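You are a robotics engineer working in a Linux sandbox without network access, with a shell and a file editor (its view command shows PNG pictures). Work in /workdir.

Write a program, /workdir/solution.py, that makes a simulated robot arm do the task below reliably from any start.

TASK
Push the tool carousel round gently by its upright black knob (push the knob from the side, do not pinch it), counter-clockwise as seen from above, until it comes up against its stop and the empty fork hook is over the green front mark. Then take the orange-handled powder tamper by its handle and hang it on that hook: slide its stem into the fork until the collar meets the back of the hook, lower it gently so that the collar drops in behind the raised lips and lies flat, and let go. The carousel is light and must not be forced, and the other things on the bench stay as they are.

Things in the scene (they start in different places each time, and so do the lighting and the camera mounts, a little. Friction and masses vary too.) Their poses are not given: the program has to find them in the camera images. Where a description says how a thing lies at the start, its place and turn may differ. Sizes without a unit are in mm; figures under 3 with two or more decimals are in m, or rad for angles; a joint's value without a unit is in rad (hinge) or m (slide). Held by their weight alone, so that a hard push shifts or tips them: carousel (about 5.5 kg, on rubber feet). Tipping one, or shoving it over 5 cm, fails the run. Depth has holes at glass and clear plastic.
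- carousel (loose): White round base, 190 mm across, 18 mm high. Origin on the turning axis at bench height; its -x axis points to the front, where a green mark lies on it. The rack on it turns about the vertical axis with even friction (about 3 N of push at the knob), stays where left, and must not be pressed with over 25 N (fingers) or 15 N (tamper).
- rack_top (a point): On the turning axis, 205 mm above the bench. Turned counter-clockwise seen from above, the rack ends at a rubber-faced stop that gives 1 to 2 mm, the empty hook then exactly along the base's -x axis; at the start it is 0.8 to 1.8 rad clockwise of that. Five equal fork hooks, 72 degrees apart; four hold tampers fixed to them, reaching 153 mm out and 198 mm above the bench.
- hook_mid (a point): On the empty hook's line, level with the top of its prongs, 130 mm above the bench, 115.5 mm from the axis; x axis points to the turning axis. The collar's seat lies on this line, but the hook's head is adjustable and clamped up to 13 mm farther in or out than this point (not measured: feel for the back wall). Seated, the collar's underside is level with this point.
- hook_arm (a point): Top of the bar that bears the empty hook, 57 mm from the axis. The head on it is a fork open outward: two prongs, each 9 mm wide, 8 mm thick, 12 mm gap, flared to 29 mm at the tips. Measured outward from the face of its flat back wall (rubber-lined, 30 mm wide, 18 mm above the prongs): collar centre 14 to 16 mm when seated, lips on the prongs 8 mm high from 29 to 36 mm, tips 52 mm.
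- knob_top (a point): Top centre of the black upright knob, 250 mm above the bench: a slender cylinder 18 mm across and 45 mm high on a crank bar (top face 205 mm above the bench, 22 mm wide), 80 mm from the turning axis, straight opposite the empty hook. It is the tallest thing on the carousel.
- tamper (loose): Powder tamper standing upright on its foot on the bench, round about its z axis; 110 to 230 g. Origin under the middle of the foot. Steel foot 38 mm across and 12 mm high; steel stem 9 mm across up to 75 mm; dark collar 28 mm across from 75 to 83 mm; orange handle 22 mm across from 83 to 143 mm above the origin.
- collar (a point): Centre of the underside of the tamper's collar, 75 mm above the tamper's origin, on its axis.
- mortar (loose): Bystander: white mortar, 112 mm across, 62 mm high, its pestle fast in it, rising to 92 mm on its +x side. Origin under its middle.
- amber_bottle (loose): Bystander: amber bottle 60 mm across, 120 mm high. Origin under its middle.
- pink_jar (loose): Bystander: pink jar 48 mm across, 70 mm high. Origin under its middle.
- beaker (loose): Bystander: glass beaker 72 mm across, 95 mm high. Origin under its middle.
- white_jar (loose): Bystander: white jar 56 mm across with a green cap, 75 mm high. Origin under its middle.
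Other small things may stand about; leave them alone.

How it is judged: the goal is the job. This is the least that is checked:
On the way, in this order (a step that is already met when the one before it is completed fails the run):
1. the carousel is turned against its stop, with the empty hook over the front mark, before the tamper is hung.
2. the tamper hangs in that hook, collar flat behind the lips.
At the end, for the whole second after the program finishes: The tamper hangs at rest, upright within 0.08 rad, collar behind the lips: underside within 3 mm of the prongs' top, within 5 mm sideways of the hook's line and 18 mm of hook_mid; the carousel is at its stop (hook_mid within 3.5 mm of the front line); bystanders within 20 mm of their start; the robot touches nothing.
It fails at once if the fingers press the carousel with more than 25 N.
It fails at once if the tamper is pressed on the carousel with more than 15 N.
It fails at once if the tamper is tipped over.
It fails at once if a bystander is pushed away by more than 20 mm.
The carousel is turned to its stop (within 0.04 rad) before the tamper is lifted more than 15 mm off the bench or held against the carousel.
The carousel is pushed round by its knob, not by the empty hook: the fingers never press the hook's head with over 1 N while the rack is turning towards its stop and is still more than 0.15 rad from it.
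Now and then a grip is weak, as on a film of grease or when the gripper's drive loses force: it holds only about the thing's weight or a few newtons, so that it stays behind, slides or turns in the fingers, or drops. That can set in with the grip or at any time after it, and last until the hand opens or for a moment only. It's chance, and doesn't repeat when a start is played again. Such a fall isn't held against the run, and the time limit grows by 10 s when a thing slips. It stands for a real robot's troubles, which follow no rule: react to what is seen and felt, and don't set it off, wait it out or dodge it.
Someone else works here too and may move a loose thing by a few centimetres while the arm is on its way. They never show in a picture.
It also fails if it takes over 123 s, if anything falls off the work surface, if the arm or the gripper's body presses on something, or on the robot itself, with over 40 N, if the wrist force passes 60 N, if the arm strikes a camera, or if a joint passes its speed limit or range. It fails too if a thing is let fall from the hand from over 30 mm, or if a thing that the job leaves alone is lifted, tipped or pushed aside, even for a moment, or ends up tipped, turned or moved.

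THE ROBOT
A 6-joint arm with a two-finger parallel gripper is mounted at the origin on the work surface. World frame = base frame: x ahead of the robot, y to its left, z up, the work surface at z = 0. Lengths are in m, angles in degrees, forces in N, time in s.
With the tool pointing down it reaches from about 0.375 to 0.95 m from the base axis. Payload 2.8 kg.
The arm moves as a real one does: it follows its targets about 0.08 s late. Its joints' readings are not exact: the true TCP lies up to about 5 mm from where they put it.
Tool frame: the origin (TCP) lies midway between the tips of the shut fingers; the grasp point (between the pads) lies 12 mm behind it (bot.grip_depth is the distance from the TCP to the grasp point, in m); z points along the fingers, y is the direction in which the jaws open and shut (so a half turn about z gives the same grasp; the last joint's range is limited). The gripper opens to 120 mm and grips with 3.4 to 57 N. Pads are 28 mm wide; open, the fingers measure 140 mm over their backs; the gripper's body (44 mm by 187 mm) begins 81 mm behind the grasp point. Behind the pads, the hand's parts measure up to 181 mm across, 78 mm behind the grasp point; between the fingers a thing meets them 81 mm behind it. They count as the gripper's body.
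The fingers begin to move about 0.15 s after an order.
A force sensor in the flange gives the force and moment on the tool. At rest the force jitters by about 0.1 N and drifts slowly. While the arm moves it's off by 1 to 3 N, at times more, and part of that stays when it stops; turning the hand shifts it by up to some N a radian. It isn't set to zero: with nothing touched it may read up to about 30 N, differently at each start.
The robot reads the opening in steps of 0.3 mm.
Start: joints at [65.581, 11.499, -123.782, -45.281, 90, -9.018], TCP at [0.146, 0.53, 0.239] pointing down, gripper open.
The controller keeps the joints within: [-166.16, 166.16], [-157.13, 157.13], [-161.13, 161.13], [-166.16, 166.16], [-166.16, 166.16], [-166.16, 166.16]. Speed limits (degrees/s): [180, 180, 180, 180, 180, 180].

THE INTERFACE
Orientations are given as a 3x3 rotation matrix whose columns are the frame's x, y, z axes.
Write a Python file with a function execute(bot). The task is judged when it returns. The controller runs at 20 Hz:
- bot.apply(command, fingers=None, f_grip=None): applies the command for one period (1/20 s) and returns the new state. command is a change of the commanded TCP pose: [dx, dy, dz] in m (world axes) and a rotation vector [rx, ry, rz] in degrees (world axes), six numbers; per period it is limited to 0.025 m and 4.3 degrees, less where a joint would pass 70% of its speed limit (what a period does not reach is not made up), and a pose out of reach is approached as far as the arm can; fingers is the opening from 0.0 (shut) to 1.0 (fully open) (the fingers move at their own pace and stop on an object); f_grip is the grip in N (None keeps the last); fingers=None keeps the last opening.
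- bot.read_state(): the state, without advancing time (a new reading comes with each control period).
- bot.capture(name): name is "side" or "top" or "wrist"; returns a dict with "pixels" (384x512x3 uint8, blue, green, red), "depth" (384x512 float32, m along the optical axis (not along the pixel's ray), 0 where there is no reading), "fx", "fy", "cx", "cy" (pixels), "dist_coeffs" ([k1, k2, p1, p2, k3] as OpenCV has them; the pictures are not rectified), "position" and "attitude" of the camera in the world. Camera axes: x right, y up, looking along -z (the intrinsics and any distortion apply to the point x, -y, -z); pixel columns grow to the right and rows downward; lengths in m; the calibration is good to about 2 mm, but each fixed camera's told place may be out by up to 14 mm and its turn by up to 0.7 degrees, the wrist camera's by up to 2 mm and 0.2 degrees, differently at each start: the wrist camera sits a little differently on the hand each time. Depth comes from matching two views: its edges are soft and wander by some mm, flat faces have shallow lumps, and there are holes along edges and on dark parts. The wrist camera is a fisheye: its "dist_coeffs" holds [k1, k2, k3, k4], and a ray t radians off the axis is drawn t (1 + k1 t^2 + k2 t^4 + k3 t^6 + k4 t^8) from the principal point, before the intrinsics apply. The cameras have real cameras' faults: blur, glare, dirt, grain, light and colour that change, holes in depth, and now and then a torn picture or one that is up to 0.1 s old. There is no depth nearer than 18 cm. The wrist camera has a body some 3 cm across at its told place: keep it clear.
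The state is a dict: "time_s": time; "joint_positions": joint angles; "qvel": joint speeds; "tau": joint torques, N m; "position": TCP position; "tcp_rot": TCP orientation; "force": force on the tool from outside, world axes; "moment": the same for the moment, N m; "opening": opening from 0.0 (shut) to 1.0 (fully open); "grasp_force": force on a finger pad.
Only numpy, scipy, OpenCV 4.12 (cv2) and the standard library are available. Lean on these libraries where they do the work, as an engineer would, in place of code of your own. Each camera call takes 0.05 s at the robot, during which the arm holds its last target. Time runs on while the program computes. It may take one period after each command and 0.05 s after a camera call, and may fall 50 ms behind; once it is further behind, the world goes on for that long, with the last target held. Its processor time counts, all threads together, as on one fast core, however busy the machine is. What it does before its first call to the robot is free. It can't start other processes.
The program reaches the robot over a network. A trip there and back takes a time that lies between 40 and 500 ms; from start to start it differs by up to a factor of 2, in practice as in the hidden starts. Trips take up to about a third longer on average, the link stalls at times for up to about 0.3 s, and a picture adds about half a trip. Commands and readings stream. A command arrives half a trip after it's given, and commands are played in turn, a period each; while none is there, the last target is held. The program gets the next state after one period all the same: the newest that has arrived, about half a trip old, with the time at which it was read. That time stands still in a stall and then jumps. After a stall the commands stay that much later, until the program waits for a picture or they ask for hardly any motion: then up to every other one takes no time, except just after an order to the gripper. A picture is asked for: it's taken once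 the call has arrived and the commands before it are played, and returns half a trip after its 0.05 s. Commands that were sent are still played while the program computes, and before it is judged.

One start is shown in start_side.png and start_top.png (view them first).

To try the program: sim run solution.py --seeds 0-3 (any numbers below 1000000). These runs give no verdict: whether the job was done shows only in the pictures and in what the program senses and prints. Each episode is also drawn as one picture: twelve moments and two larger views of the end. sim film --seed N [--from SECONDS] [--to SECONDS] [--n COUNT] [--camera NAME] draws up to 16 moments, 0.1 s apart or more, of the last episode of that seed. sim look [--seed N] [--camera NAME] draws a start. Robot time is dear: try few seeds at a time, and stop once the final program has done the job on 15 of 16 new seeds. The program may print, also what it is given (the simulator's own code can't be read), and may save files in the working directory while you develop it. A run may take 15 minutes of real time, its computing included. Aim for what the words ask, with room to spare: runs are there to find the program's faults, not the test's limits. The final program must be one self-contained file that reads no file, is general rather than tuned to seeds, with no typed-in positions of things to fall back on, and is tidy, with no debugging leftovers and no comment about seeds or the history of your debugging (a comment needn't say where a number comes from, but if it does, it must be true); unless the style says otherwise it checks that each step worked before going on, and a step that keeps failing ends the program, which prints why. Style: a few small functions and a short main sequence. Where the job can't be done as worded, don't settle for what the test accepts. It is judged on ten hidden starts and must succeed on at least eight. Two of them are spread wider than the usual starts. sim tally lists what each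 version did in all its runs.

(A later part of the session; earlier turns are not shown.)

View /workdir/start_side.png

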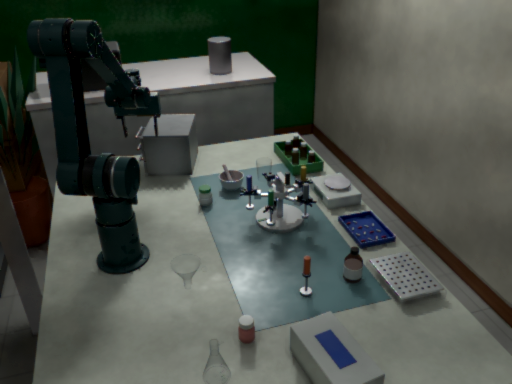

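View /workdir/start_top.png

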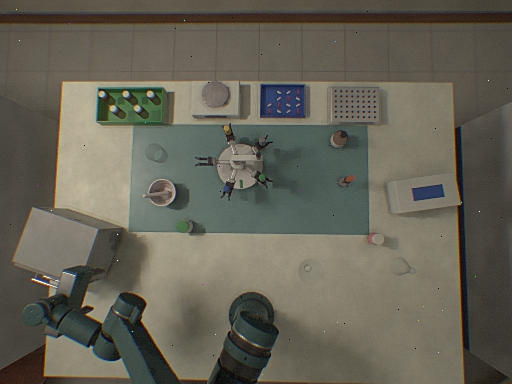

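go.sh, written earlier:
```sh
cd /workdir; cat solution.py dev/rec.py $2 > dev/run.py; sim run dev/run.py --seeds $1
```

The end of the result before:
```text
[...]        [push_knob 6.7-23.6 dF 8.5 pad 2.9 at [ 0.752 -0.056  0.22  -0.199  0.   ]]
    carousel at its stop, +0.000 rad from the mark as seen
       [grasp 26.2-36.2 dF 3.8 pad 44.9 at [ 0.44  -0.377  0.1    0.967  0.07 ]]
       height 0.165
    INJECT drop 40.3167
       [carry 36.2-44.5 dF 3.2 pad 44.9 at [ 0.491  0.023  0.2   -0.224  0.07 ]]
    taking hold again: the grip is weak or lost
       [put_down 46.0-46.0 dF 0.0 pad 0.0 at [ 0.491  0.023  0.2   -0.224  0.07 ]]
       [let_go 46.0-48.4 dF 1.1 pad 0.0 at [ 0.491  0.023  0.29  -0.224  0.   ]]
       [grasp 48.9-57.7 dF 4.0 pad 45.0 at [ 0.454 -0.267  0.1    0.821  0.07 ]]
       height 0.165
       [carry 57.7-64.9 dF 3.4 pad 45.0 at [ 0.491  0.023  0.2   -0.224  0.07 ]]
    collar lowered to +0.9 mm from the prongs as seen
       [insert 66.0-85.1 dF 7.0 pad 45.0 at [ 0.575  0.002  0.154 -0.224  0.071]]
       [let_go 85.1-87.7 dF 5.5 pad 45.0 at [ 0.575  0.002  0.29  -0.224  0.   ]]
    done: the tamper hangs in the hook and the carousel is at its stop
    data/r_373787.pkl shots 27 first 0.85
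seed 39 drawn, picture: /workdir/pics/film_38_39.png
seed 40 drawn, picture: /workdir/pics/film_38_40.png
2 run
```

```bash
cd /workdir; cat solution.py; awk 'length>120' solution.py
```

```text
"""Turn the tool carousel to its stop by the knob, then hang the orange tamper on the empty hook.

Lengths are in m, angles in rad. The tool points down, and a pose is [x, y, z, yaw, lean]:
yaw is the heading of the tool's x axis (the wrist camera's side), lean a small tilt towards it.
"""
from collections import namedtuple
from contextlib import suppress
from itertools import combinations

import cv2
import numpy as np
from scipy.interpolate import interp1d
from scipy.spatial import cKDTree

# Robot
PERIOD = 0.05
FULL_OPENING = 0.120
FINGER_BACK = 0.009       # TCP to the back of a shut fingertip
GRIP_FORCE = 45.0
INNER_REACH = 0.33        # nearer to its base than this, the arm cannot come down to CARRY_Z

# Carousel
HOOK_R, HANDLES_Z = 0.1155, 0.198
HANDLE_ANGLES = np.radians([72, 144, 216, 288])   # from the empty hook
KNOB_R, KNOB_RADIUS, CRANK_Z = 0.080, 0.009, 0.205
WALL_Z, WALL_HEIGHT, WALL_DEPTH, LIP_HEIGHT = 0.148, 0.018, 0.012, 0.008
SEAT_OUT, TIPS_OUT = 0.015, 0.052                 # from the face of the hook's back wall

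# Tamper
TAMPER_TOP, COLLAR_Z, FOOT_TOP = 0.143, 0.075, 0.012
HANDLE_RADIUS, COLLAR_RADIUS, FOOT_RADIUS = 0.011, 0.014, 0.019

# Plan
SURVEY_Z = 0.29           # TCP height that clears the knob and keeps the rack in depth range
HOVER_Z = 0.21            # TCP height that clears the hanging handles
AIM_Z = 0.20              # TCP height that keeps the hook in depth range
CARRY_Z = 0.165           # TCP height for carrying over a clear bench
CARRY_R = 0.192           # the carried tamper keeps this far from the turning axis
GRIP_Z = 0.104            # TCP above the held tamper's origin
GRIP_LEAN = 0.07          # the hand's lean with the tamper upright; it lets the arm reach closer in
VIEWPOINTS = [(-0.10, 0.10), (-0.09, -0.14), (-0.09, 0.17), (-0.14, 0.0)]   # TCP from the turning axis
ATTEMPTS = 4

View = namedtuple("View", "points colours")
Rack = namedtuple("Rack", "centre angle dz")      # angle of the empty hook; seen less true height


class Failure(Exception):
    """A step did not work."""


def heading(angle):
    return np.array([np.cos(angle), np.sin(angle)])


def bearing(vector):
    return np.arctan2(vector[..., 1], vector[..., 0])


def wrap(angle):
    return (angle + np.pi) % (2 * np.pi) - np.pi


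def near(points, xy, radius):
    return np.linalg.norm(points[..., :2] - xy, axis=-1) < radius


def between(values, low, high):
    return (values > low) & (values < high)


# ---------------------------------------------------------------- the arm

class Arm:
    """Keeps track of the commanded pose, moves along paths and takes pictures."""

    def __init__(self, bot):
        self.bot = bot
        self.state = bot.read_state()
        self.pose = np.array([*self.tcp(), bearing(self.state["tcp_rot"][:, 0]), 0.0])
        self.rays = {}

    def tcp(self):
        return self.state["position"]

    def gap(self):
        return self.state["opening"] * FULL_OPENING

    def grips_firmly(self):
        return abs(self.gap() - 2 * HANDLE_RADIUS) < 0.004 and self.state["grasp_force"] > 0.7 * GRIP_FORCE

    def step(self, pose, **gripper):
        """Command the pose for one period; True if a new reading came."""
        change, read_at = pose - self.pose, self.state["time_s"]
        turn = np.degrees([*(change[4] * heading(pose[3] + np.pi / 2)), change[3]])
        self.state = self.bot.apply([*change[:3], *turn], **gripper)
        self.pose = pose
        return self.state["time_s"] > read_at

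    def fingers(self, gap):
        self.step(self.pose, fingers=gap / FULL_OPENING, f_grip=GRIP_FORCE)

    def wait_for(self, condition, complaint):
        """Hold the pose until five readings in a row meet the condition."""
        count = 0
        for _ in range(60):
            if self.step(self.pose):
                count = count + 1 if condition() else 0
            if count == 5:
                return
        raise Failure(complaint)

    def settle(self):
        self.wait_for(lambda: np.linalg.norm(self.tcp() - self.pose[:3]) < 0.015
                      and np.abs(self.state["qvel"]).max() < 1.0, "the arm does not reach its target")

    def follow(self, path, seconds):
        """Play path(0..1), starting and ending smoothly."""
        for u in np.linspace(0, 1, int(max(seconds, 0.6) / PERIOD) + 1)[1:]:
            self.step(path(u * u * (3 - 2 * u)))

    def move_to(self, goal, speed=0.2, settle=True):
        start, change = self.pose, goal - self.pose
        self.follow(lambda u: start + u * change, max(np.linalg.norm(change[:3]) / speed, abs(change[3]) / 0.8))
        if settle:
            self.settle()

    def move(self, xy=None, z=None, yaw=None, lean=None, **options):
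        """Move in a straight line; what is not given stays as it is."""
        goal = self.pose.copy()
        for part, value in ((slice(2), xy), (2, z), (3, yaw), (4, lean)):
            if value is not None:
                goal[part] = value
        self.move_to(goal, **options)

    def resting_force(self):
        forces = []
        for _ in range(6):
            self.step(self.pose)
            forces.append(self.state["force"])
        return np.mean(forces, axis=0)

    def feel(self, path, length, speed, direction, limit):
        """Creep along path(distance) until the force against direction has risen by limit; True if it has."""
        zero = self.resting_force()
        distance, forces = 0.0, [0.0] * 3
        while distance < length + speed * 0.7:    # the readings lag behind the commands
            if self.step(path(min(distance, length))):    # never advance while the link stalls
                distance += speed * PERIOD
                forces.append((zero - self.state["force"]) @ direction)
            if np.median(forces[-3:]) > limit:
                return True
        return False

    def look(self, camera="wrist"):
        """World points and colours of all pixels that have a depth."""
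        shot = self.bot.capture(camera)
        self.state = self.bot.read_state()
        if camera not in self.rays:
            self.rays[camera] = pixel_rays(shot)
        depth = shot["depth"].ravel()
        valid = between(depth, 0, 3)
        points = (self.rays[camera][valid] * depth[valid, None]) @ shot["attitude"].T + shot["position"]
        return View(points, shot["pixels"].reshape(-1, 3)[valid])

    def see(self, find, *args, cameras=("wrist",) * 3):
        """The result of find on the first picture in which it works."""
        for camera in cameras[:-1]:
            with suppress(Failure):
                return find(self.look(camera), *args)
        return find(self.look(cameras[-1]), *args)


# ---------------------------------------------------------------- vision

def pixel_rays(shot):
    """Each pixel's ray in camera axes, at unit depth."""
    rows, columns = np.indices(shot["depth"].shape, dtype=float)
    pixels = np.dstack([columns, rows]).reshape(-1, 1, 2)
    matrix = np.array([[shot["fx"], 0, shot["cx"]], [0, shot["fy"], shot["cy"]], [0, 0, 1]])
    distortion = np.asarray(shot["dist_coeffs"], float)
    undistort = cv2.fisheye.undistortPoints if len(distortion) == 4 else cv2.undistortPoints
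    x, y = undistort(pixels, matrix, distortion).reshape(-1, 2).T
    return np.column_stack([x, -y, -np.ones_like(x)])


def top_face(points, what):
    """Centre of the highest flat face among the points."""
    if len(points) < 20:
        raise Failure(f"cannot see {what}")
    level = np.percentile(points[:, 2], 85, method="nearest")
    return points[between(points[:, 2] - level, -0.004, 0.002)].mean(axis=0)


def fixed_handles(rack):
    return rack.centre + HOOK_R * heading(rack.angle + HANDLE_ANGLES).T


def match_rack(view, around=0.0, radius=1.1):
    """Rough rack pose: the plan of everything at handle height, matched with handles and crank."""
    cell, half = 0.006, 27
    tall = view.points[between(view.points[:, 2], 0.17, 0.26) & near(view.points, around, radius), :2]
    if len(tall) < 50:
        raise Failure("cannot see the carousel")
    corner = tall.min(axis=0)
    x, y = np.rint((tall - corner) / cell).astype(int).T
    plan = np.zeros((y.max() + 1, x.max() + 1), np.float32)
    plan[y, x] = 1
    plan = np.pad(plan, half)
    matches = []
    for angle in np.radians(np.arange(0, 360, 6)):
        model = np.zeros((2 * half + 1,) * 2, np.float32)
        for handle in fixed_handles(Rack(0, angle, 0)):
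            cv2.circle(model, np.rint(half + handle / cell).astype(int), 2, 1, -1)
        cv2.line(model, (half, half), np.rint(half - KNOB_R / cell * heading(angle)).astype(int), 1, 2)
        contrast = cv2.GaussianBlur(model, (0, 0), 1) - cv2.GaussianBlur(model, (0, 0), 4)
        _, score, _, place = cv2.minMaxLoc(cv2.matchTemplate(plan, contrast, cv2.TM_CCORR))
        matches.append((score / np.vdot(model, contrast), angle, place))
    score, angle, place = max(matches)
    if score < 0.5:
        raise Failure("cannot see the carousel")
    return Rack(corner + cell * np.array(place), angle, 0.0)


def handle_top(view, place):
    level = view.points[between(view.points[:, 2], HANDLES_Z - 0.015, HANDLES_Z + 0.012)]
    return top_face(level[near(level, place, 0.024)], "a hanging handle")


def find_rack(view, guess):
    """Exact rack pose from a wrist view: fits to the fixed handles' tops, three at a time as one may be hidden."""
    tops, fits = [], []
    for angle, place in zip(HANDLE_ANGLES, fixed_handles(match_rack(view, guess.centre, 0.25))):
        with suppress(Failure):
            tops.append([angle, *handle_top(view, place)])
    for three in combinations(tops, 3):
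        angles, x, y, z = np.transpose(three)
        model = np.column_stack([np.ones(3), HOOK_R * np.exp(1j * angles)])
        (centre, turn), squares = np.linalg.lstsq(model, x + 1j * y, rcond=None)[:2]
        misfit = np.sqrt(squares[0]) + 0.3 * HOOK_R * abs(abs(turn) - 1)
        fits.append([misfit, centre.real, centre.imag, turn.real, turn.imag, z.mean()])
    best = min((fit[0] for fit in fits), default=np.inf)
    if best > 0.004:
        raise Failure("the picture does not fit the rack")
    mean = np.mean([fit for fit in fits if fit[0] < best + 0.001], axis=0)
    return Rack(mean[1:3], bearing(mean[3:5]), mean[5] - HANDLES_Z)


def check_rack(view, rack):
    """Fail unless the two handles beside the knob are where this rack pose puts them."""
    if not all(near(handle_top(view, place), place, 0.009) for place in fixed_handles(rack)[1:3]):
        raise Failure("the rack is not where it should be")


def find_rack_and_mark(view, guess):
    """The rack, and the angles from its empty hook to the green points on the base."""
    rack = find_rack(view, guess)
    hue, saturation, _ = cv2.cvtColor(view.colours[None], cv2.COLOR_BGR2HSV)[0].T
    green = view.points[between(hue, 42, 80) & (saturation > 40)]
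    green = green[near(green, rack.centre, 0.092) & ~near(green, rack.centre, 0.055)
                  & between(green[:, 2] - rack.dz, 0.011, 0.025)]
    angles = wrap(bearing(green[:, :2] - rack.centre) - rack.angle)
    return rack, angles[between(angles, -0.2, 2.3)]


def find_orange(view, rack):
    """Middle of the most orange patch where the handle of a standing or hanging tamper can be."""
    blue, green, red = view.colours.T.astype(float)
    redness = (red - green) / (red + 20)
    coloured = (redness > 0.17) & (green > blue - 5)
    points, redness = view.points[coloured], redness[coloured]
    on_rack = near(points, rack.centre, 0.155)
    possible = (np.where(on_rack, between(points[:, 2], 0.135, 0.22), between(points[:, 2], 0.08, 0.16))
                & near(points, 0, 0.95) & (points[:, 0] > 0.15)
                & ~near(points[:, None], fixed_handles(rack), 0.035).any(axis=1))
    points, redness = points[possible], redness[possible]
    patches = [patch for patch in cKDTree(points).query_ball_point(points, 0.02) if len(patch) >= 10]
    if not patches:
        raise Failure("no upright tamper in sight; it may have fallen over")
    return np.median(points[max(patches, key=lambda patch: np.sort(redness[patch])[-10])], axis=0)


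def find_scene(view):
    """Rough rack pose and tamper position from a fixed camera."""
    rack = match_rack(view)
    return rack, find_orange(view, rack)


def find_tamper(view, rack):
    """Top centre of the tamper's handle, from a wrist view."""
    top = find_orange(view, rack)
    level = view.points[between(view.points[:, 2] - top[2], -0.02, 0.065)]
    for radius in (0.024, 0.017):
        top = top_face(level[near(level, top[:2], radius)], "the tamper's top")
    if top[2] < TAMPER_TOP - 0.015:
        raise Failure("the orange thing is too low to be the upright tamper")
    return top


def check_between_fingers(view, pose):
    """Fail unless the near side of the handle shows just below the fingertips."""
    expected = pose[:2] + 0.8 * HANDLE_RADIUS * heading(pose[3])
    side = view.points[near(view.points, pose[:2], 0.03) & between(view.points[:, 2] - pose[2], -0.018, 0)]
    if len(side) < 20 or not near(np.median(side, axis=0), expected, 0.008):
        raise Failure("the tamper is not between the fingers")


def find_wall(view, rack, tamper):
    """Middle of the top edge of the face of the hook's back wall, leaving out the points of the tamper."""
    out = heading(rack.angle)
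    level = view.points[np.abs(view.points[:, 2] - rack.dz - WALL_Z) < 0.006]
    level = level[~near(level, tamper[:2], COLLAR_RADIUS + 0.002)]
    block = rack.centre + (HOOK_R - SEAT_OUT - WALL_DEPTH / 2) * out
    for radius in (0.06, 0.03, 0.022):
        block = top_face(level[near(level, block[:2], radius)], "the hook")
    return block + [*(WALL_DEPTH / 2 * out), 0]


def find_grip_offset(view, arm):
    """How far the held tamper's foot is from where a true grip puts it; fails if it has slipped."""
    if not arm.grips_firmly():
        raise Failure("the grip is weak or lost")
    expected = arm.tcp() - [0, 0, GRIP_Z - FOOT_TOP]
    foot = view.points[near(view.points, expected[:2], 0.028) & (np.abs(view.points[:, 2] - expected[2]) < 0.012)]
    if len(foot) < 80:
        raise Failure("the tamper has slipped")
    level = np.median(foot[:, 2])
    sides = heading(arm.pose[3] + np.linspace(-1.9, 1.9, 13))     # the rim that the handle does not hide
    reach = np.percentile((foot[np.abs(foot[:, 2] - level) < 0.004, :2] - expected[:2]) @ sides, 98, axis=0)
    x, y, radius = np.linalg.lstsq(np.column_stack([*sides, np.ones(13)]), reach, rcond=None)[0]
    offset = np.array([x, y, level - expected[2]])
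    if not between(radius / FOOT_RADIUS, 0.7, 1.05) or np.abs(offset).max() > 0.006:
        raise Failure("the tamper has shifted in the fingers")
    return offset


# ---------------------------------------------------------------- turning the carousel

def survey(arm, rack):
    """Look at the carousel from above; returns the rack and the bearing of the green mark."""
    angles = []
    arm.fingers(0)
    for viewpoint in VIEWPOINTS:
        arm.move(rack.centre + viewpoint, SURVEY_Z, 0.0)
        with suppress(Failure):
            rack, seen = arm.see(find_rack_and_mark, rack, cameras=("wrist",) * 2)
            angles.extend(seen)
        if len(angles) >= 12:
            return rack, rack.angle + np.median(angles)
    raise Failure("cannot see the green mark")


def pusher_pose(rack, angle):
    """The pose in which the back of the shut fingers touches the knob, the empty hook being at angle."""
    knob = wrap(angle - np.pi)
    xy = rack.centre + KNOB_R * heading(knob) - (KNOB_RADIUS + FINGER_BACK) * heading(knob + np.pi / 2)
    return np.array([*xy, CRANK_Z + rack.dz + 0.018, knob, 0.0])


def push_knob(arm, rack, turn):
    """Push the knob round by about turn, checking that the rack follows, and creep on until the stop is felt."""
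    lead, first_stage, slow = 0.15, 0.4, 0.13
    hover = pusher_pose(rack, rack.angle - lead)
    arm.move(hover[:2], SURVEY_Z, hover[3])
    rack = arm.see(find_rack, rack)
    angle, mark = rack.angle - lead, rack.angle + turn
    if not near(pusher_pose(rack, angle), hover[:2], 0.006):
        arm.move(pusher_pose(rack, angle)[:2])
    arm.move_to(pusher_pose(rack, angle), speed=0.08)
    arm.see(check_rack, rack, cameras=("wrist",) * 2)
    for goal in (min(rack.angle + first_stage, mark - slow), mark - slow):
        if goal > max(angle, rack.angle):
            arm.follow(lambda u: pusher_pose(rack, angle + u * (goal - angle)), (goal - angle) / 0.38)
            arm.settle()
            arm.see(check_rack, rack._replace(angle=goal))
            angle = goal
    limit = 4.0 if angle > rack.angle else 7.0    # a finger not yet on the knob will also meet its friction
    if not arm.feel(lambda distance: pusher_pose(rack, angle + distance / KNOB_R), (mark + 0.2 - angle) * KNOB_R,
                    0.003, [*heading(mark - np.pi / 2), 0], limit):
        raise Failure("no stop felt")


def turn_carousel(arm, rack):
    """Bring the rack to its stop over the mark; returns the rack as it then stands."""
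    rack, mark = survey(arm, rack)
    for _ in range(ATTEMPTS):
        try:
            push_knob(arm, rack, wrap(mark - rack.angle))
            stopped = True
        except Failure as trouble:
            print(f"push broken off: {trouble}")
            stopped = False
        arm.move(arm.pose[:2] - 0.012 * heading(arm.pose[3] + np.pi / 2), settle=False)
        arm.move(z=SURVEY_Z, speed=0.1)
        before, rack = rack, arm.see(find_rack, rack)
        if stopped and abs(wrap(mark - rack.angle)) < 0.07:
            print(f"carousel at its stop, {wrap(rack.angle - mark):+.3f} rad from the mark as seen")
            return rack
        if abs(wrap(rack.angle - before.angle)) > 0.03:       # the base may have been turned too
            rack, mark = survey(arm, rack)
    raise Failure("the carousel does not come to its stop over the mark")


# ---------------------------------------------------------------- hanging the tamper

def grasp(arm, rack, handle):
    """Close the fingers on the handle from above, the jaws lying across the carousel's radius."""
    arm.fingers(0.07)
    yaw = min(bearing(rack.centre - handle[:2]), bearing(handle) + 2.4)
    arm.move(handle[:2], yaw=yaw, lean=GRIP_LEAN, settle=False)
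    arm.move(z=max(handle[2] + 0.06, HOVER_Z), speed=0.15)
    top = arm.see(find_tamper, rack)
    arm.move(top[:2], top[2] + 0.015, speed=0.08)
    top = arm.see(find_tamper, rack)
    arm.move(top[:2], settle=False)
    arm.move(z=top[2] - TAMPER_TOP + GRIP_Z, speed=0.08)
    if arm.pose[2] < TAMPER_TOP:
        arm.see(check_between_fingers, arm.pose)
    arm.fingers(0)
    arm.wait_for(arm.grips_firmly, "no firm grip on the handle")


def route_to_hook(start, rack):
    """Points on the way to the front of the hook: a straight line, bent outward round the carousel."""
    route = np.linspace(start - rack.centre, CARRY_R * heading(rack.angle), 100)
    radii = np.linalg.norm(route, axis=1)
    keep_out = np.minimum(radii[0] + 0.002 * np.arange(len(route)), CARRY_R)
    return rack.centre + route * np.maximum(1, keep_out / radii)[:, None]


def clear_height(view, route, rack):
    """The TCP height at which the tamper's foot passes over whatever stands on the route."""
    things = view.points[between(view.points[:, 2], 0.04, 0.14)]
    things = things[~near(things, rack.centre, 0.18) & ~near(things, route[0], 0.035)]
    things = things[cKDTree(route).query(things[:, :2])[0] < FOOT_RADIUS + 0.025]
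    lowest = AIM_Z if near(route, 0, INNER_REACH).any() else CARRY_Z
    return max(lowest, np.percentile(things[:, 2], 95) + 0.02 + GRIP_Z) if len(things) > 30 else lowest


def carry(arm, rack):
    """Lift the tamper and take it to the front of the hook."""
    route = route_to_hook(arm.pose[:2], rack)
    if arm.pose[2] < TAMPER_TOP:
        arm.move(z=CARRY_Z, speed=0.06)
        arm.see(find_grip_offset, arm, cameras=("wrist",) * 2)
        height = clear_height(arm.look(), route, rack)
    else:                                         # out of the hook, over the lips
        height = arm.pose[2] + 0.03
    if height > arm.pose[2]:
        arm.move(z=height, speed=0.06, settle=False)
    start, turn = arm.pose, wrap(rack.angle - np.pi) - arm.pose[3]
    way = interp1d(np.linspace(0, 1, len(route)), route, axis=0)
    arm.follow(lambda u: np.array([*way(u), height, start[3] + u * turn, GRIP_LEAN]),
               max(np.linalg.norm(route[-1] - route[0]) / 0.1, abs(turn) / 0.6))
    arm.move(z=AIM_Z, speed=0.05)


def aim(arm, rack):
    """The hook's wall and the tamper's offset in the fingers, once two pictures agree on them."""
    def measure(view):
        return np.array([find_wall(view, rack, arm.tcp()), find_grip_offset(view, arm)])

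    out = heading(rack.angle)
    seen = arm.see(measure)
    if not near(seen[0], rack.centre + (HOOK_R - SEAT_OUT) * out, 0.018):     # the carousel has been moved
        arm.move(seen[0, :2] + (CARRY_R - HOOK_R + SEAT_OUT) * out, speed=0.05)
    for _ in range(ATTEMPTS):
        before, seen = seen, arm.see(measure)
        if np.abs(seen - before).max() < 0.0015:
            return (seen + before) / 2
    raise Failure("the tamper does not hold still in the fingers")


def insert(arm, rack, wall, offset):
    """Slide the stem into the fork, feel for the back wall and lower the collar onto the prongs.

    A joint that reverses sticks for some mm of travel. So the hand goes in tilted back and rights
    itself as it comes down, which keeps the joints turning one way while the collar eases off the wall.
    """
    out, yaw = heading(rack.angle), arm.pose[3]
    seat = wall - offset + [*(COLLAR_RADIUS * out), GRIP_Z - COLLAR_Z - WALL_HEIGHT]
    high, low, standoff, clearance = 0.032, LIP_HEIGHT + 0.004, 0.010, 0.0012

    def pose(outward, up):
        """The pose that has the collar so far from the wall and above the prongs."""
        tilt = 3.2 * min(up, low)
        xy = seat[:2] + (outward + (GRIP_Z - COLLAR_Z) * tilt) * out
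        return np.array([*xy, seat[2] + up, yaw, GRIP_LEAN - tilt])

    for outward, up in ((TIPS_OUT - 0.004, high), (0.018, high), (0.018, low)):
        arm.move_to(pose(outward, up), speed=0.035, settle=False)
    arm.move_to(pose(standoff, low))
    if not near(arm.see(find_wall, rack, arm.tcp()), wall[:2], 0.005):
        raise Failure("the hook has been moved")
    start, commanded = arm.tcp()[:2], arm.pose[:2]
    if not arm.feel(lambda distance: pose(standoff - distance, low), standoff + 0.005, 0.0025, [*-out, 0], limit=1.8):
        raise Failure("no back wall felt")
    pressed = standoff + (arm.pose[:2] - commanded) @ out
    eased = standoff + (arm.tcp()[:2] - start) @ out + clearance
    arm.feel(lambda distance: pose(np.interp(distance, [0, 0.0035], [pressed, eased]), low - distance),
             low + 0.004, 0.0015, [0, 0, -1], limit=2.5)
    height = arm.tcp()[2] - seat[2]
    print(f"collar lowered to {1000 * height:+.1f} mm from the prongs as seen")
    if height > LIP_HEIGHT / 2:
        raise Failure("the collar lands too high")


def hang(arm, rack):
    """Seat the collar in the hook, drawing back to aim again whenever that goes wrong."""
    for _ in range(ATTEMPTS):
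        wall, offset = aim(arm, rack)
        front = arm.pose
        try:
            return insert(arm, rack, wall, offset)
        except Failure as trouble:
            print(f"drawing back: {trouble}")
        arm.move(z=front[2], speed=0.03, settle=False)
        arm.move_to(front, speed=0.05)
    raise Failure("the collar does not seat")


def put_down(arm, rack):
    """Stand a tamper that is still in the lifted hand on the bench."""
    lifted = arm.pose[2] > TAMPER_TOP and not near(arm.pose, rack.centre, 0.15)
    if not (lifted and between(arm.gap(), HANDLE_RADIUS, 3 * HANDLE_RADIUS)):
        return
    points = arm.look().points
    heights = points[near(points, arm.pose[:2], 0.04) & between(points[:, 2], 0.03, arm.pose[2]), 2]
    if len(heights) > 30:
        arm.move(z=arm.pose[2] - (np.percentile(heights, 5) - rack.dz - FOOT_TOP - 0.006), speed=0.07)
    start = arm.pose
    arm.feel(lambda distance: start - [0, 0, distance, 0, 0], start[2] - GRIP_Z + 0.008, 0.005, [0, 0, -1], limit=2.0)


def let_go(arm):
    """Open the fingers and rise until they are clear of the handle."""
    arm.fingers(0.05)
    arm.wait_for(lambda: arm.gap() > 0.04, "the fingers do not open")
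    arm.move(z=HOVER_Z if arm.pose[2] < TAMPER_TOP else SURVEY_Z, lean=0.0, speed=0.12)


def is_seated(view, rack):
    """Whether the tamper's top is where a collar lying flat behind the lips puts it."""
    top = find_tamper(view, rack)
    seated = find_wall(view, rack, top) + [*(SEAT_OUT * heading(rack.angle)), HANDLES_Z - WALL_Z]
    return near(top, seated[:2], 0.006) and abs(top[2] - seated[2]) < 0.003


def hang_tamper(arm, rack, handle):
    """Fetch and hang the tamper until it is seen to hang properly; returns the rack as it then stands."""
    for _ in range(ATTEMPTS):
        try:
            grasp(arm, rack, handle)
            carry(arm, rack)
            hang(arm, rack)
        except Failure as trouble:
            print(f"taking hold again: {trouble}")
            put_down(arm, rack)
        let_go(arm)
        handle = arm.see(find_orange, rack, cameras=("wrist", "wrist", "side", "top"))
        if handle[2] > TAMPER_TOP + 0.015:
            if not near(arm.pose, handle[:2], 0.03):
                arm.move(handle[:2], SURVEY_Z)
            rack = arm.see(find_rack, rack)
            if arm.see(is_seated, rack):
                return rack
    raise Failure("the tamper does not come to hang in the hook")


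# ---------------------------------------------------------------- the job

def leave_start(arm, rack):
    """Rise, swing over to the carousel and take up the difference between commanded and read position."""
    arm.move(z=SURVEY_Z + 0.03, settle=False)
    arm.move(rack.centre + VIEWPOINTS[0], SURVEY_Z, 0.0)
    arm.pose[:3] = arm.tcp()


def execute(bot):
    arm = Arm(bot)
    try:
        rack, handle = arm.see(find_scene, cameras=("top", "top", "side", "side"))
        leave_start(arm, rack)
        at_stop = turn_carousel(arm, rack)
        rack = hang_tamper(arm, at_stop, handle)
        if wrap(at_stop.angle - rack.angle) > 0.022:
            print("the rack has been nudged off its stop")
            turn_carousel(arm, rack)
        print("done: the tamper hangs in the hook and the carousel is at its stop")
    except Failure as trouble:
        print(f"stopped: {trouble}")
```

```bash
cd /workdir; python3 - <<'E'
s=open('solution.py').read()
def rep(a,b):
    global s
    assert a in s,a
    s=s.replace(a,b)
rep('"""Middle of the most orange patch where the handle of a standing or hanging tamper can be."""','"""Rough top of the tamper\'s handle: the most orange thing where a standing or hanging one can be."""')
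rep('''    return np.median(points[max(patches, key=lambda patch: np.sort(redness[patch])[-10])], axis=0)
''','''    best = np.median(points[max(patches, key=lambda patch: np.sort(redness[patch])[-10])], axis=0)
    handle = points[near(points, best[:2], 0.03)]
    return np.append(np.median(handle[:, :2], axis=0), np.percentile(handle[:, 2], 95))
''')
rep("top[2], -0.02, 0.065)]","top[2], -0.02, 0.04)]")
rep("max(handle[2] + 0.06, HOVER_Z)","max(handle[2] + 0.05, HOVER_Z)")
rep("if handle[2] > TAMPER_TOP + 0.015:","if handle[2] > (TAMPER_TOP + HANDLES_Z) / 2:")
rep('''        if stopped and abs(wrap(mark - rack.angle)) < 0.07:
            print(f"carousel at its stop, {wrap(rack.angle - mark):+.3f} rad from the mark as seen")
            return rack
        if abs(wrap(rack.angle - before.angle)) > 0.03:       # the base may have been turned too
''','''        short, turned = wrap(mark - rack.angle), abs(wrap(rack.angle - before.angle)) > 0.03
        if stopped and -0.08 < short < (0.035 if turned else 0.08):
            print(f"carousel at its stop, {-short:+.3f} rad from the mark as seen")
            return rack
        if turned:                                # the base may have been turned too
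''')
open('solution.py','w').write(s)
E
sim run solution.py --seeds 200-207 2>&1 | cut -c1-220
```

```text
seed 200: ran (64.13 s, 0.05 s of it while the program computed)
  peaks (forces smoothed over 0.04 s; joint_speed as a share of its limit): {'wrist_N': 7.75, 'joint_speed': 0.49}
  printed:
    carousel at its stop, +0.010 rad from the mark as seen
    collar lowered to +0.6 mm from the prongs as seen
    done: the tamper hangs in the hook and the carousel is at its stop
seed 201: ran (61.72 s)
  peaks (forces smoothed over 0.04 s; joint_speed as a share of its limit): {'wrist_N': 7.2, 'joint_speed': 0.35}
  printed:
    carousel at its stop, -0.029 rad from the mark as seen
    collar lowered to +0.2 mm from the prongs as seen
    done: the tamper hangs in the hook and the carousel is at its stop
seed 202: ran (63.37 s, 0.1 s of it while the program computed)
  peaks (forces smoothed over 0.04 s; joint_speed as a share of its limit): {'wrist_N': 8.61, 'joint_speed': 0.5}
  printed:
    carousel at its stop, +0.035 rad from the mark as seen
    collar lowered to +0.1 mm from the prongs as seen
    done: the tamper hangs in the hook and the carousel is at its stop
seed 203: ran (87.16 s, 0.1 s of it while the program computed)
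  peaks (forces smoothed over 0.04 s; joint_speed as a share of its limit): {'wrist_N': 11.54, 'joint_speed': 0.45}
  printed:
    carousel at its stop, +0.014 rad from the mark as seen
    taking hold again: no firm grip on the handle
    collar lowered to +0.6 mm from the prongs as seen
    done: the tamper hangs in the hook and the carousel is at its stop
seed 204: ran (101.16 s, 0.12 s of it while the program computed)
  peaks (forces smoothed over 0.04 s; joint_speed as a share of its limit): {'wrist_N': 13.05, 'joint_speed': 0.47}
  printed:
    carousel at its stop, -0.009 rad from the mark as seen
    taking hold again: no firm grip on the handle
    collar lowered to +0.3 mm from the prongs as seen
    done: the tamper hangs in the hook and the carousel is at its stop
seed 205: ran (77.71 s, 0.19 s of it while the program computed)
  peaks (forces smoothed over 0.04 s; joint_speed as a share of its limit): {'wrist_N': 11.21, 'joint_speed': 0.38}; upsets: ['carousel was moved 21 mm at 48.1 s']
  printed:
    carousel at its stop, +0.005 rad from the mark as seen
    drawing back: the hook has been moved
    collar lowered to +0.7 mm from the prongs as seen
    done: the tamper hangs in the hook and the carousel is at its stop
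seed 206: ran (57.7 s, 0.14 s of it while the program computed)
  peaks (forces smoothed over 0.04 s; joint_speed as a share of its limit): {'wrist_N': 7.63, 'joint_speed': 0.47}
  printed:
    carousel at its stop, -0.011 rad from the mark as seen
    collar lowered to +0.1 mm from the prongs as seen
    done: the tamper hangs in the hook and the carousel is at its stop
seed 207: ran (105.77 s, 0.12 s of it while the program computed)
  peaks (forces smoothed over 0.04 s; joint_speed as a share of its limit): {'wrist_N': 8.84, 'joint_speed': 0.53}; upsets: ['carousel was moved 16 mm at 10.5 s']
  printed:
    push broken off: the rack is not where it should be
    carousel at its stop, -0.018 rad from the mark as seen
    drawing back: no back wall felt
    taking hold again: the tamper has shifted in the fingers
    collar lowered to -0.2 mm from the prongs as seen
    done: the tamper hangs in the hook and the carousel is at its stop
seed 200 drawn, picture: /workdir/pics/film_46_200.png
seed 201 drawn, picture: /workdir/pics/film_46_201.png
seed 202 drawn, picture: /workdir/pics/film_46_202.png
seed 203 drawn, picture: /workdir/pics/film_46_203.png
seed 204 drawn, picture: /workdir/pics/film_46_204.png
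seed 205 drawn, picture: /workdir/pics/film_46_205.png
seed 206 drawn, picture: /workdir/pics/film_46_206.png
seed 207 drawn, picture: /workdir/pics/film_46_207.png
8 run
```

View /workdir/pics/film_46_204.png

```bash
cd /workdir; python3 -c "
import cv2,numpy as np
I=[cv2.resize(cv2.imread(f'pics/film_46_{s}.png')[745:945,205:405],(450,450),interpolation=cv2.INTER_CUBIC) for s in range(200,208)]
cv2.imwrite('/tmp/e.png',np.vstack([np.hstack(I[:4]),np.hstack(I[4:])]))"
```

View /tmp/e.png

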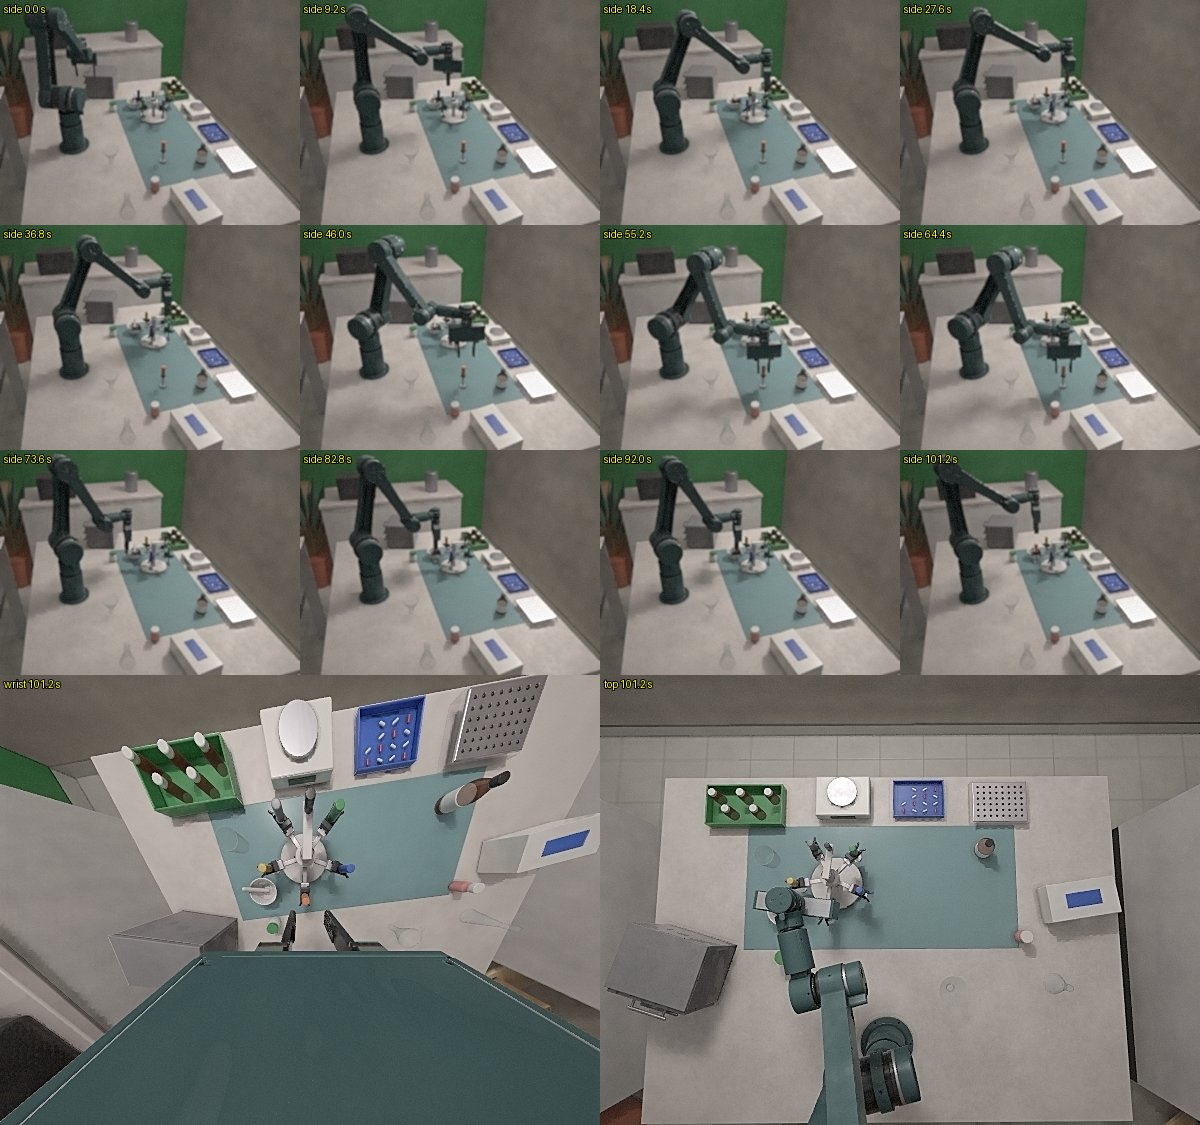

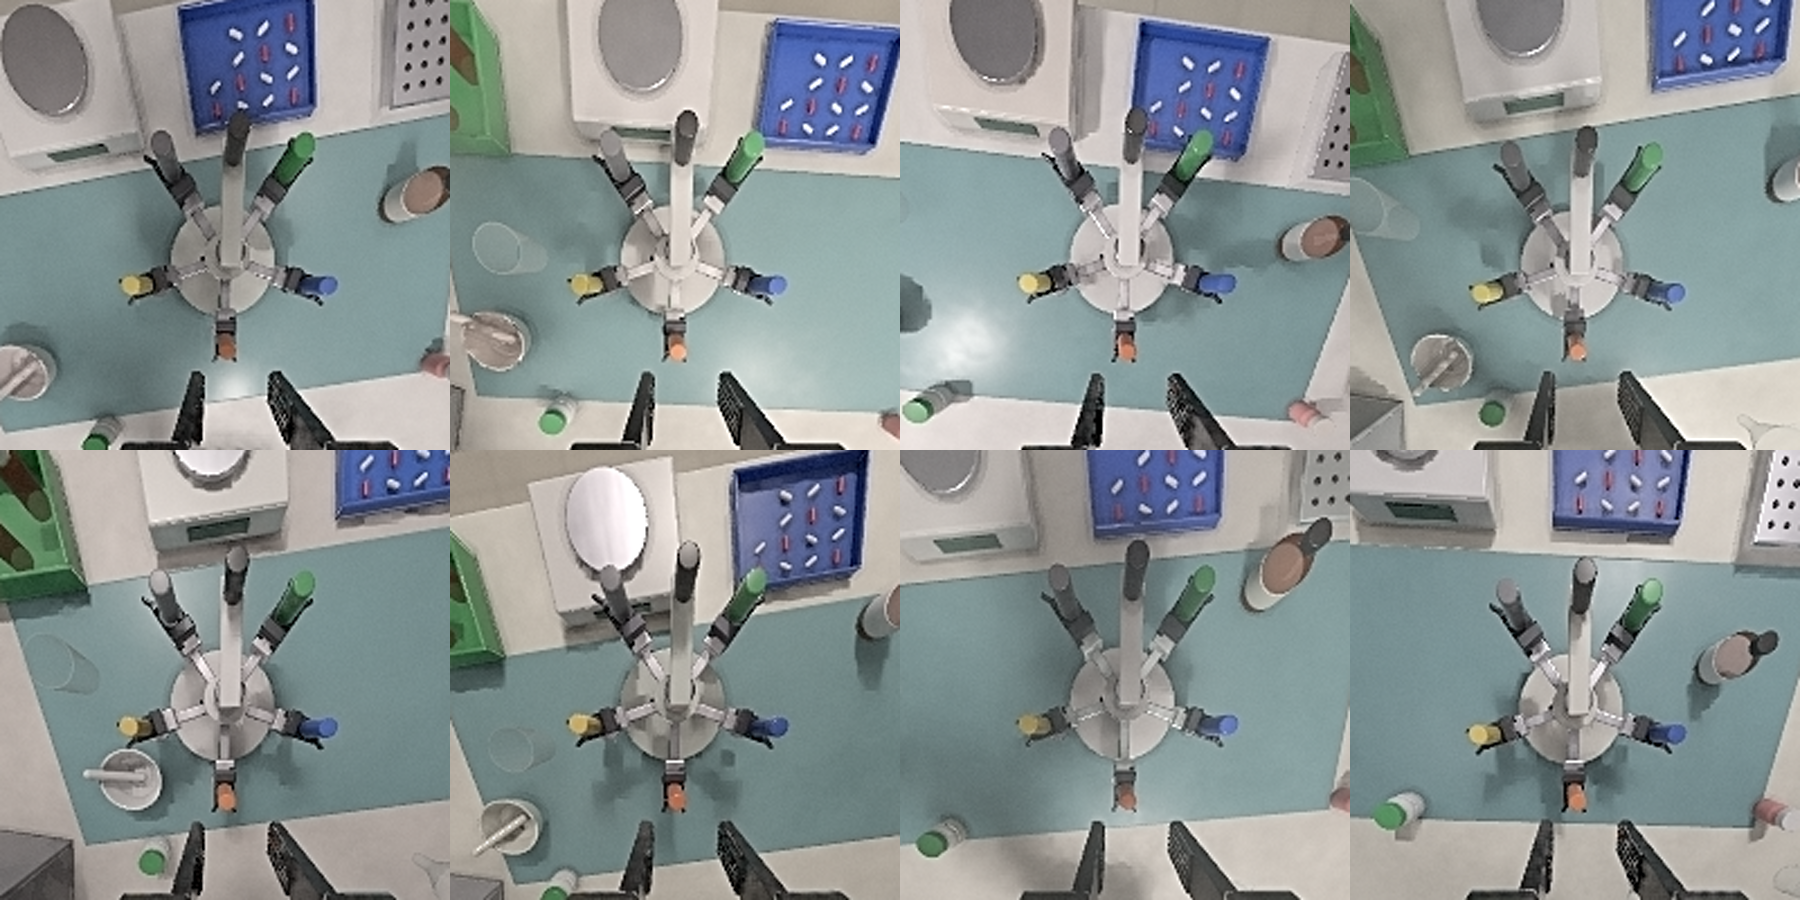

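```bash
cd /workdir; cat > dev/pushonly.py <<'E'

def hang_tamper(arm,rack,handle):
    r,m=survey(arm,rack); print('resurvey: past the mark',wrap(r.angle-m)); return rack
_f=Arm.feel
def _feel(self,path,length,speed,direction,limit):
    n=len(self.bot.log); r=_f(self,path,length,speed,direction,limit); L=self.bot.log[n:]
    print('F  ',np.array([(L[0][2]['force']-l[2]['force'])@direction for l in L[::-4][::-1]]).round(1))
    print('pad',np.array([2*l[2]['grasp_force'] for l in L[::-4][::-1]]).round(1)); return r
Arm.feel=_feel
E
bash dev/go.sh 201,204 dev/pushonly.py | cut -c1-250
```

```text
seed 201: ran (25.55 s, 0.12 s of it while the program computed)
  peaks (forces smoothed over 0.04 s; joint_speed as a share of its limit): {'wrist_N': 8.29, 'joint_speed': 0.29}
  printed:
       [survey 3.9-5.4 dF 1.3 pad 0.0 at [0.528 0.206 0.29  0.    0.   ]]
    F   [-0.1 -0.6 -1.3 -1.1 -1.3 -1.2 -1.6  0.6  1.7  1.6  1.6  1.9  2.2  2.2  2.   1.5  1.5  1.8  1.6  2.6  3.8]
    pad [1.5 1.3 1.1 0.9 0.8 0.8 0.8 2.7 3.3 3.5 3.6 3.6 3.5 3.5 3.5 3.4 3.4 3.4 3.7 4.7 6. ]
       [push_knob 5.4-19.6 dF 7.5 pad 3.0 at [0.712 0.088 0.219 0.068 0.   ]]
    carousel at its stop, -0.029 rad from the mark as seen
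       [survey 22.0-24.1 dF 3.4 pad 0.0 at [0.53  0.203 0.29  0.    0.   ]]
    resurvey: past the mark -0.00594025900299977
    done: the tamper hangs in the hook and the carousel is at its stop
    data/r_380807.pkl shots 8 first 0.2417
seed 204: ran (31.55 s, 0.33 s of it while the program computed)
  peaks (forces smoothed over 0.04 s; joint_speed as a share of its limit): {'wrist_N': 13.1, 'joint_speed': 0.33}
  printed:
       [survey 4.0-5.8 dF 1.6 pad 0.0 at [0.481 0.273 0.29  0.    0.   ]]
    F   [ 0.   0.1  0.   0.   0.2  0.4  0.2 -0.3 -0.3  0.1 -0.6 -0.6 -0.4 -0.4  0.2 -0.1 -0.4 -0.8 -0.8 -0.5 -0.3  0.6  1.3  2.4  3.8  4.9]
    pad [3.6 3.6 3.6 3.6 3.6 4.  3.7 3.7 3.7 3.7 3.7 3.7 3.7 3.7 3.7 3.7 3.7 3.7 3.7 3.7 3.7 4.5 5.3 6.8 8.2 9.1]
       [push_knob 5.8-24.9 dF 9.8 pad 4.6 at [ 0.648  0.16   0.22  -0.073  0.   ]]
    carousel at its stop, -0.018 rad from the mark as seen
       [survey 27.5-30.0 dF 5.4 pad 0.0 at [0.472 0.285 0.29  0.    0.   ]]
    resurvey: past the mark -0.00011183724863039757
    done: the tamper hangs in the hook and the carousel is at its stop
    data/r_369515.pkl shots 8 first 0.3
seed 201 drawn, picture: /workdir/pics/film_48_201.png
seed 204 drawn, picture: /workdir/pics/film_48_204.png
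2 run
```

```bash
cd /workdir; sim run solution.py --seeds 208-215 2>&1 | cut -c1-220; python3 -c "
import cv2,numpy as np,glob
I=[cv2.resize(cv2.imread(glob.glob(f'pics/film_*_{s}.png')[0])[745:945,205:405],(450,450),interpolation=cv2.INTER_CUBIC) for s in range(208,216)]
cv2.imwrite('/tmp/e2.png',np.vstack([np.hstack(I[:4]),np.hstack(I[4:])]))"
```

View /tmp/e2.png

```text
seed 208: ran (69.23 s)
  peaks (forces smoothed over 0.04 s; joint_speed as a share of its limit): {'wrist_N': 8.26, 'joint_speed': 0.41}
  printed:
    carousel at its stop, -0.018 rad from the mark as seen
    collar lowered to +0.4 mm from the prongs as seen
    done: the tamper hangs in the hook and the carousel is at its stop
seed 209: ran (71.13 s, 0.13 s of it while the program computed)
  peaks (forces smoothed over 0.04 s; joint_speed as a share of its limit): {'wrist_N': 10.64, 'joint_speed': 0.49}
  printed:
    carousel at its stop, +0.041 rad from the mark as seen
    collar lowered to +0.5 mm from the prongs as seen
    done: the tamper hangs in the hook and the carousel is at its stop
seed 210: ran (75.46 s, 0.12 s of it while the program computed)
  peaks (forces smoothed over 0.04 s; joint_speed as a share of its limit): {'wrist_N': 11.15, 'joint_speed': 0.49}
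  printed:
    carousel at its stop, +0.036 rad from the mark as seen
    collar lowered to -0.3 mm from the prongs as seen
    done: the tamper hangs in the hook and the carousel is at its stop
seed 211: ran (76.11 s, 0.06 s of it while the program computed)
  peaks (forces smoothed over 0.04 s; joint_speed as a share of its limit): {'wrist_N': 7.74, 'joint_speed': 0.45}; upsets: ['carousel was moved 22 mm at 45.2 s']
  printed:
    carousel at its stop, +0.014 rad from the mark as seen
    drawing back: the hook has been moved
    collar lowered to -0.0 mm from the prongs as seen
    done: the tamper hangs in the hook and the carousel is at its stop
seed 212: ran (122.77 s, 0.15 s of it while the program computed)
  peaks (forces smoothed over 0.04 s; joint_speed as a share of its limit): {'wrist_N': 10.71, 'joint_speed': 0.44}
  printed:
    carousel at its stop, +0.052 rad from the mark as seen
    taking hold again: no firm grip on the handle
    drawing back: no back wall felt
    taking hold again: the tamper has shifted in the fingers
    collar lowered to +0.3 mm from the prongs as seen
    done: the tamper hangs in the hook and the carousel is at its stop
seed 213: ran (89.72 s, 0.12 s of it while the program computed)
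  peaks (forces smoothed over 0.04 s; joint_speed as a share of its limit): {'wrist_N': 9.14, 'joint_speed': 0.49}
  printed:
    carousel at its stop, +0.022 rad from the mark as seen
    taking hold again: the grip is weak or lost
    collar lowered to +0.2 mm from the prongs as seen
    done: the tamper hangs in the hook and the carousel is at its stop
seed 214: ran (74.78 s, 0.21 s of it while the program computed)
  peaks (forces smoothed over 0.04 s; joint_speed as a share of its limit): {'wrist_N': 10.08, 'joint_speed': 0.45}; upsets: ['carousel was moved 24 mm at 9.8 s']
  printed:
    push broken off: the rack is not where it should be
    carousel at its stop, +0.003 rad from the mark as seen
    collar lowered to +0.1 mm from the prongs as seen
    done: the tamper hangs in the hook and the carousel is at its stop
seed 215: ran (72.99 s, 0.19 s of it while the program computed)
  peaks (forces smoothed over 0.04 s; joint_speed as a share of its limit): {'wrist_N': 9.91, 'joint_speed': 0.43}; upsets: ['carousel was moved 25 mm at 9.6 s']
  printed:
    push broken off: the rack is not where it should be
    carousel at its stop, +0.007 rad from the mark as seen
    collar lowered to +0.2 mm from the prongs as seen
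    done: the tamper hangs in the hook and the carousel is at its stop
seed 208 drawn, picture: /workdir/pics/film_56_208.png
seed 209 drawn, picture: /workdir/pics/film_56_209.png
seed 210 drawn, picture: /workdir/pics/film_56_210.png
seed 211 drawn, picture: /workdir/pics/film_56_211.png
seed 212 drawn, picture: /workdir/pics/film_56_212.png
seed 213 drawn, picture: /workdir/pics/film_56_213.png
seed 214 drawn, picture: /workdir/pics/film_56_214.png
seed 215 drawn, picture: /workdir/pics/film_56_215.png
8 run
```

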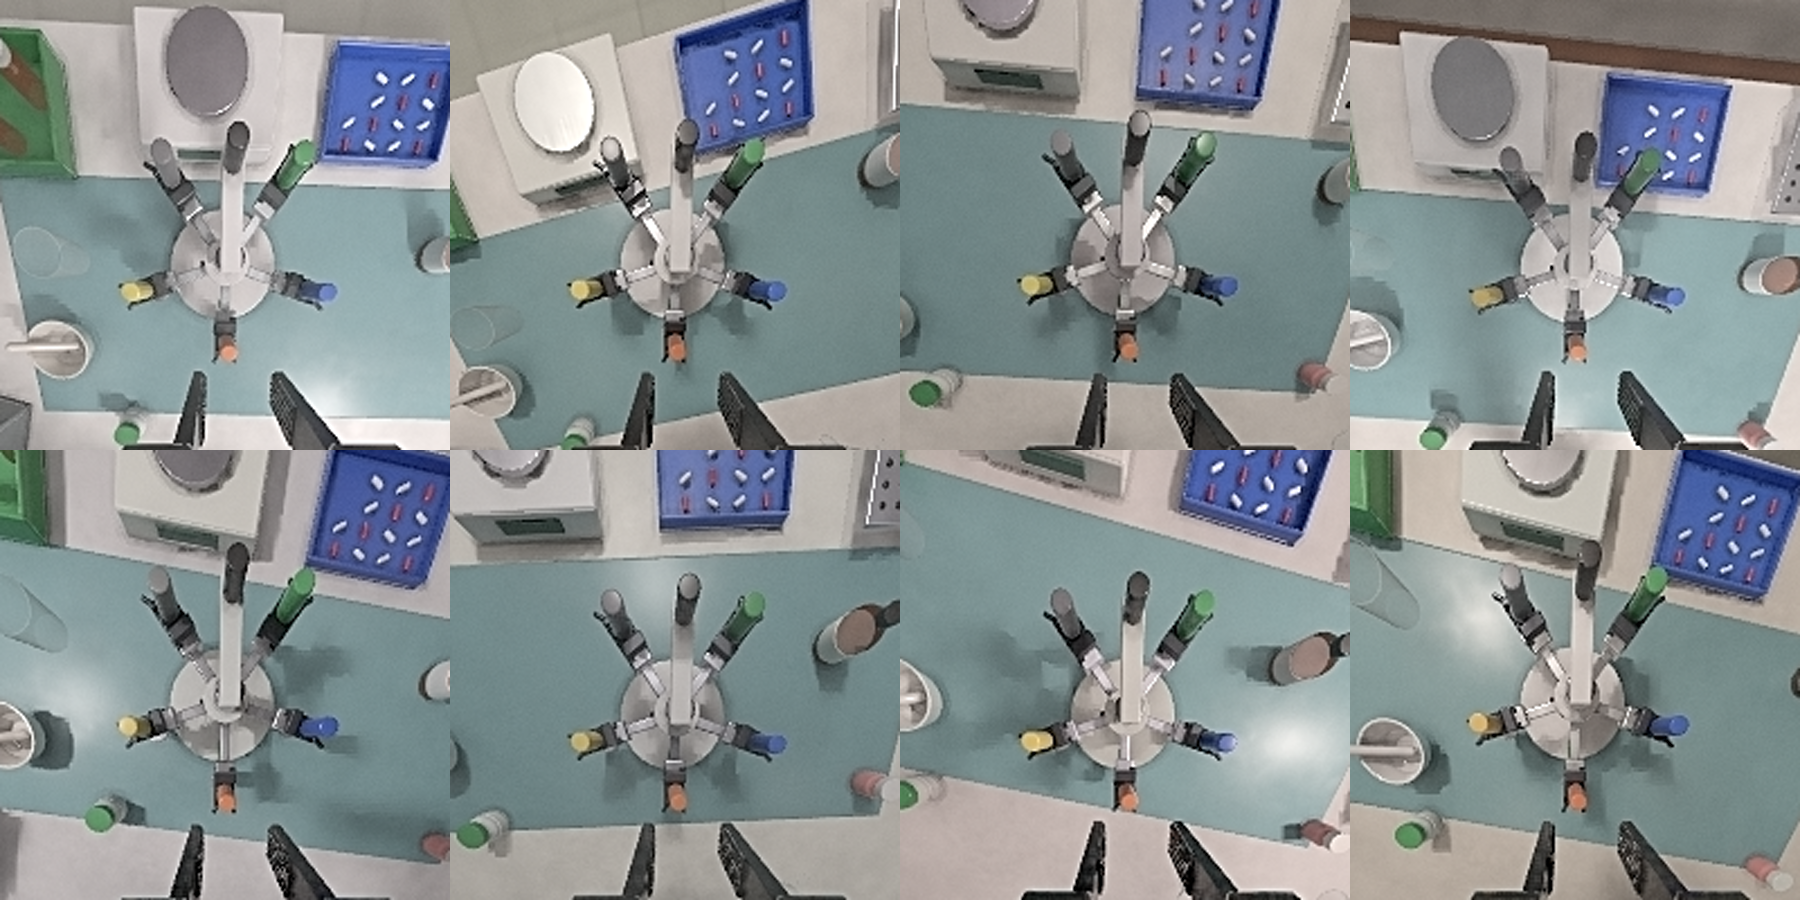

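```bash
cd /workdir; sim tally | cut -c1-200 | tail -30; rm -rf data dev __pycache__; ls; wc -l solution.py
```

```text
version 1, dev/p0.py: 1 runs, on seeds 0; peak wrist force 2 N, highest fall 0 mm, largest shift of a thing to be left alone 0 mm
version 2, dev/p1.py: 3 runs, on seeds 0-2; peak wrist force 4 N, highest fall 0 mm, largest shift of a thing to be left alone 0 mm
version 3, dev/run.py: 2 runs, on seeds 0-1; peak wrist force 20 N, highest fall 0 mm, largest shift of a thing to be left alone 0 mm
version 4, dev/run.py: 3 runs, on seeds 11,16,28; peak wrist force 14 N, highest fall 4 mm, largest shift of a thing to be left alone 0 mm
version 5, dev/run.py: 3 runs, on seeds 11,16,28; peak wrist force 14 N, highest fall 0 mm, largest shift of a thing to be left alone 0 mm
version 6, dev/run.py: 8 runs, on seeds 30-37; peak wrist force 18 N, highest fall 4 mm, largest shift of a thing to be left alone 0 mm
version 7, dev/run.py: 5 runs, on seeds 30-31,33-34,37; peak wrist force 12 N, highest fall 1 mm, largest shift of a thing to be left alone 0 mm
version 8, dev/run.py: 8 runs, on seeds 33,38-42,114,144; peak wrist force 14 N, highest fall 0 mm, largest shift of a thing to be left alone 0 mm
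version 9, dev/run.py: 3 runs, on seeds 30,39-40; peak wrist force 19 N, highest fall 54 mm, largest shift of a thing to be left alone 0 mm
version 10, dev/run.py: 2 runs, on seeds 39-40; peak wrist force 10 N, highest fall 51 mm, largest shift of a thing to be left alone 0 mm
version 11, solution.py as it stands: 16 runs, on seeds 200-215; peak wrist force 13 N, highest fall 0 mm, largest shift of a thing to be left alone 0 mm
version 12, dev/run.py: 2 runs, on seeds 201,204; peak wrist force 13 N, highest fall 0 mm, largest shift of a thing to be left alone 0 mm
pics
solution.py
start_side.png
start_top.png
594 solution.py
```

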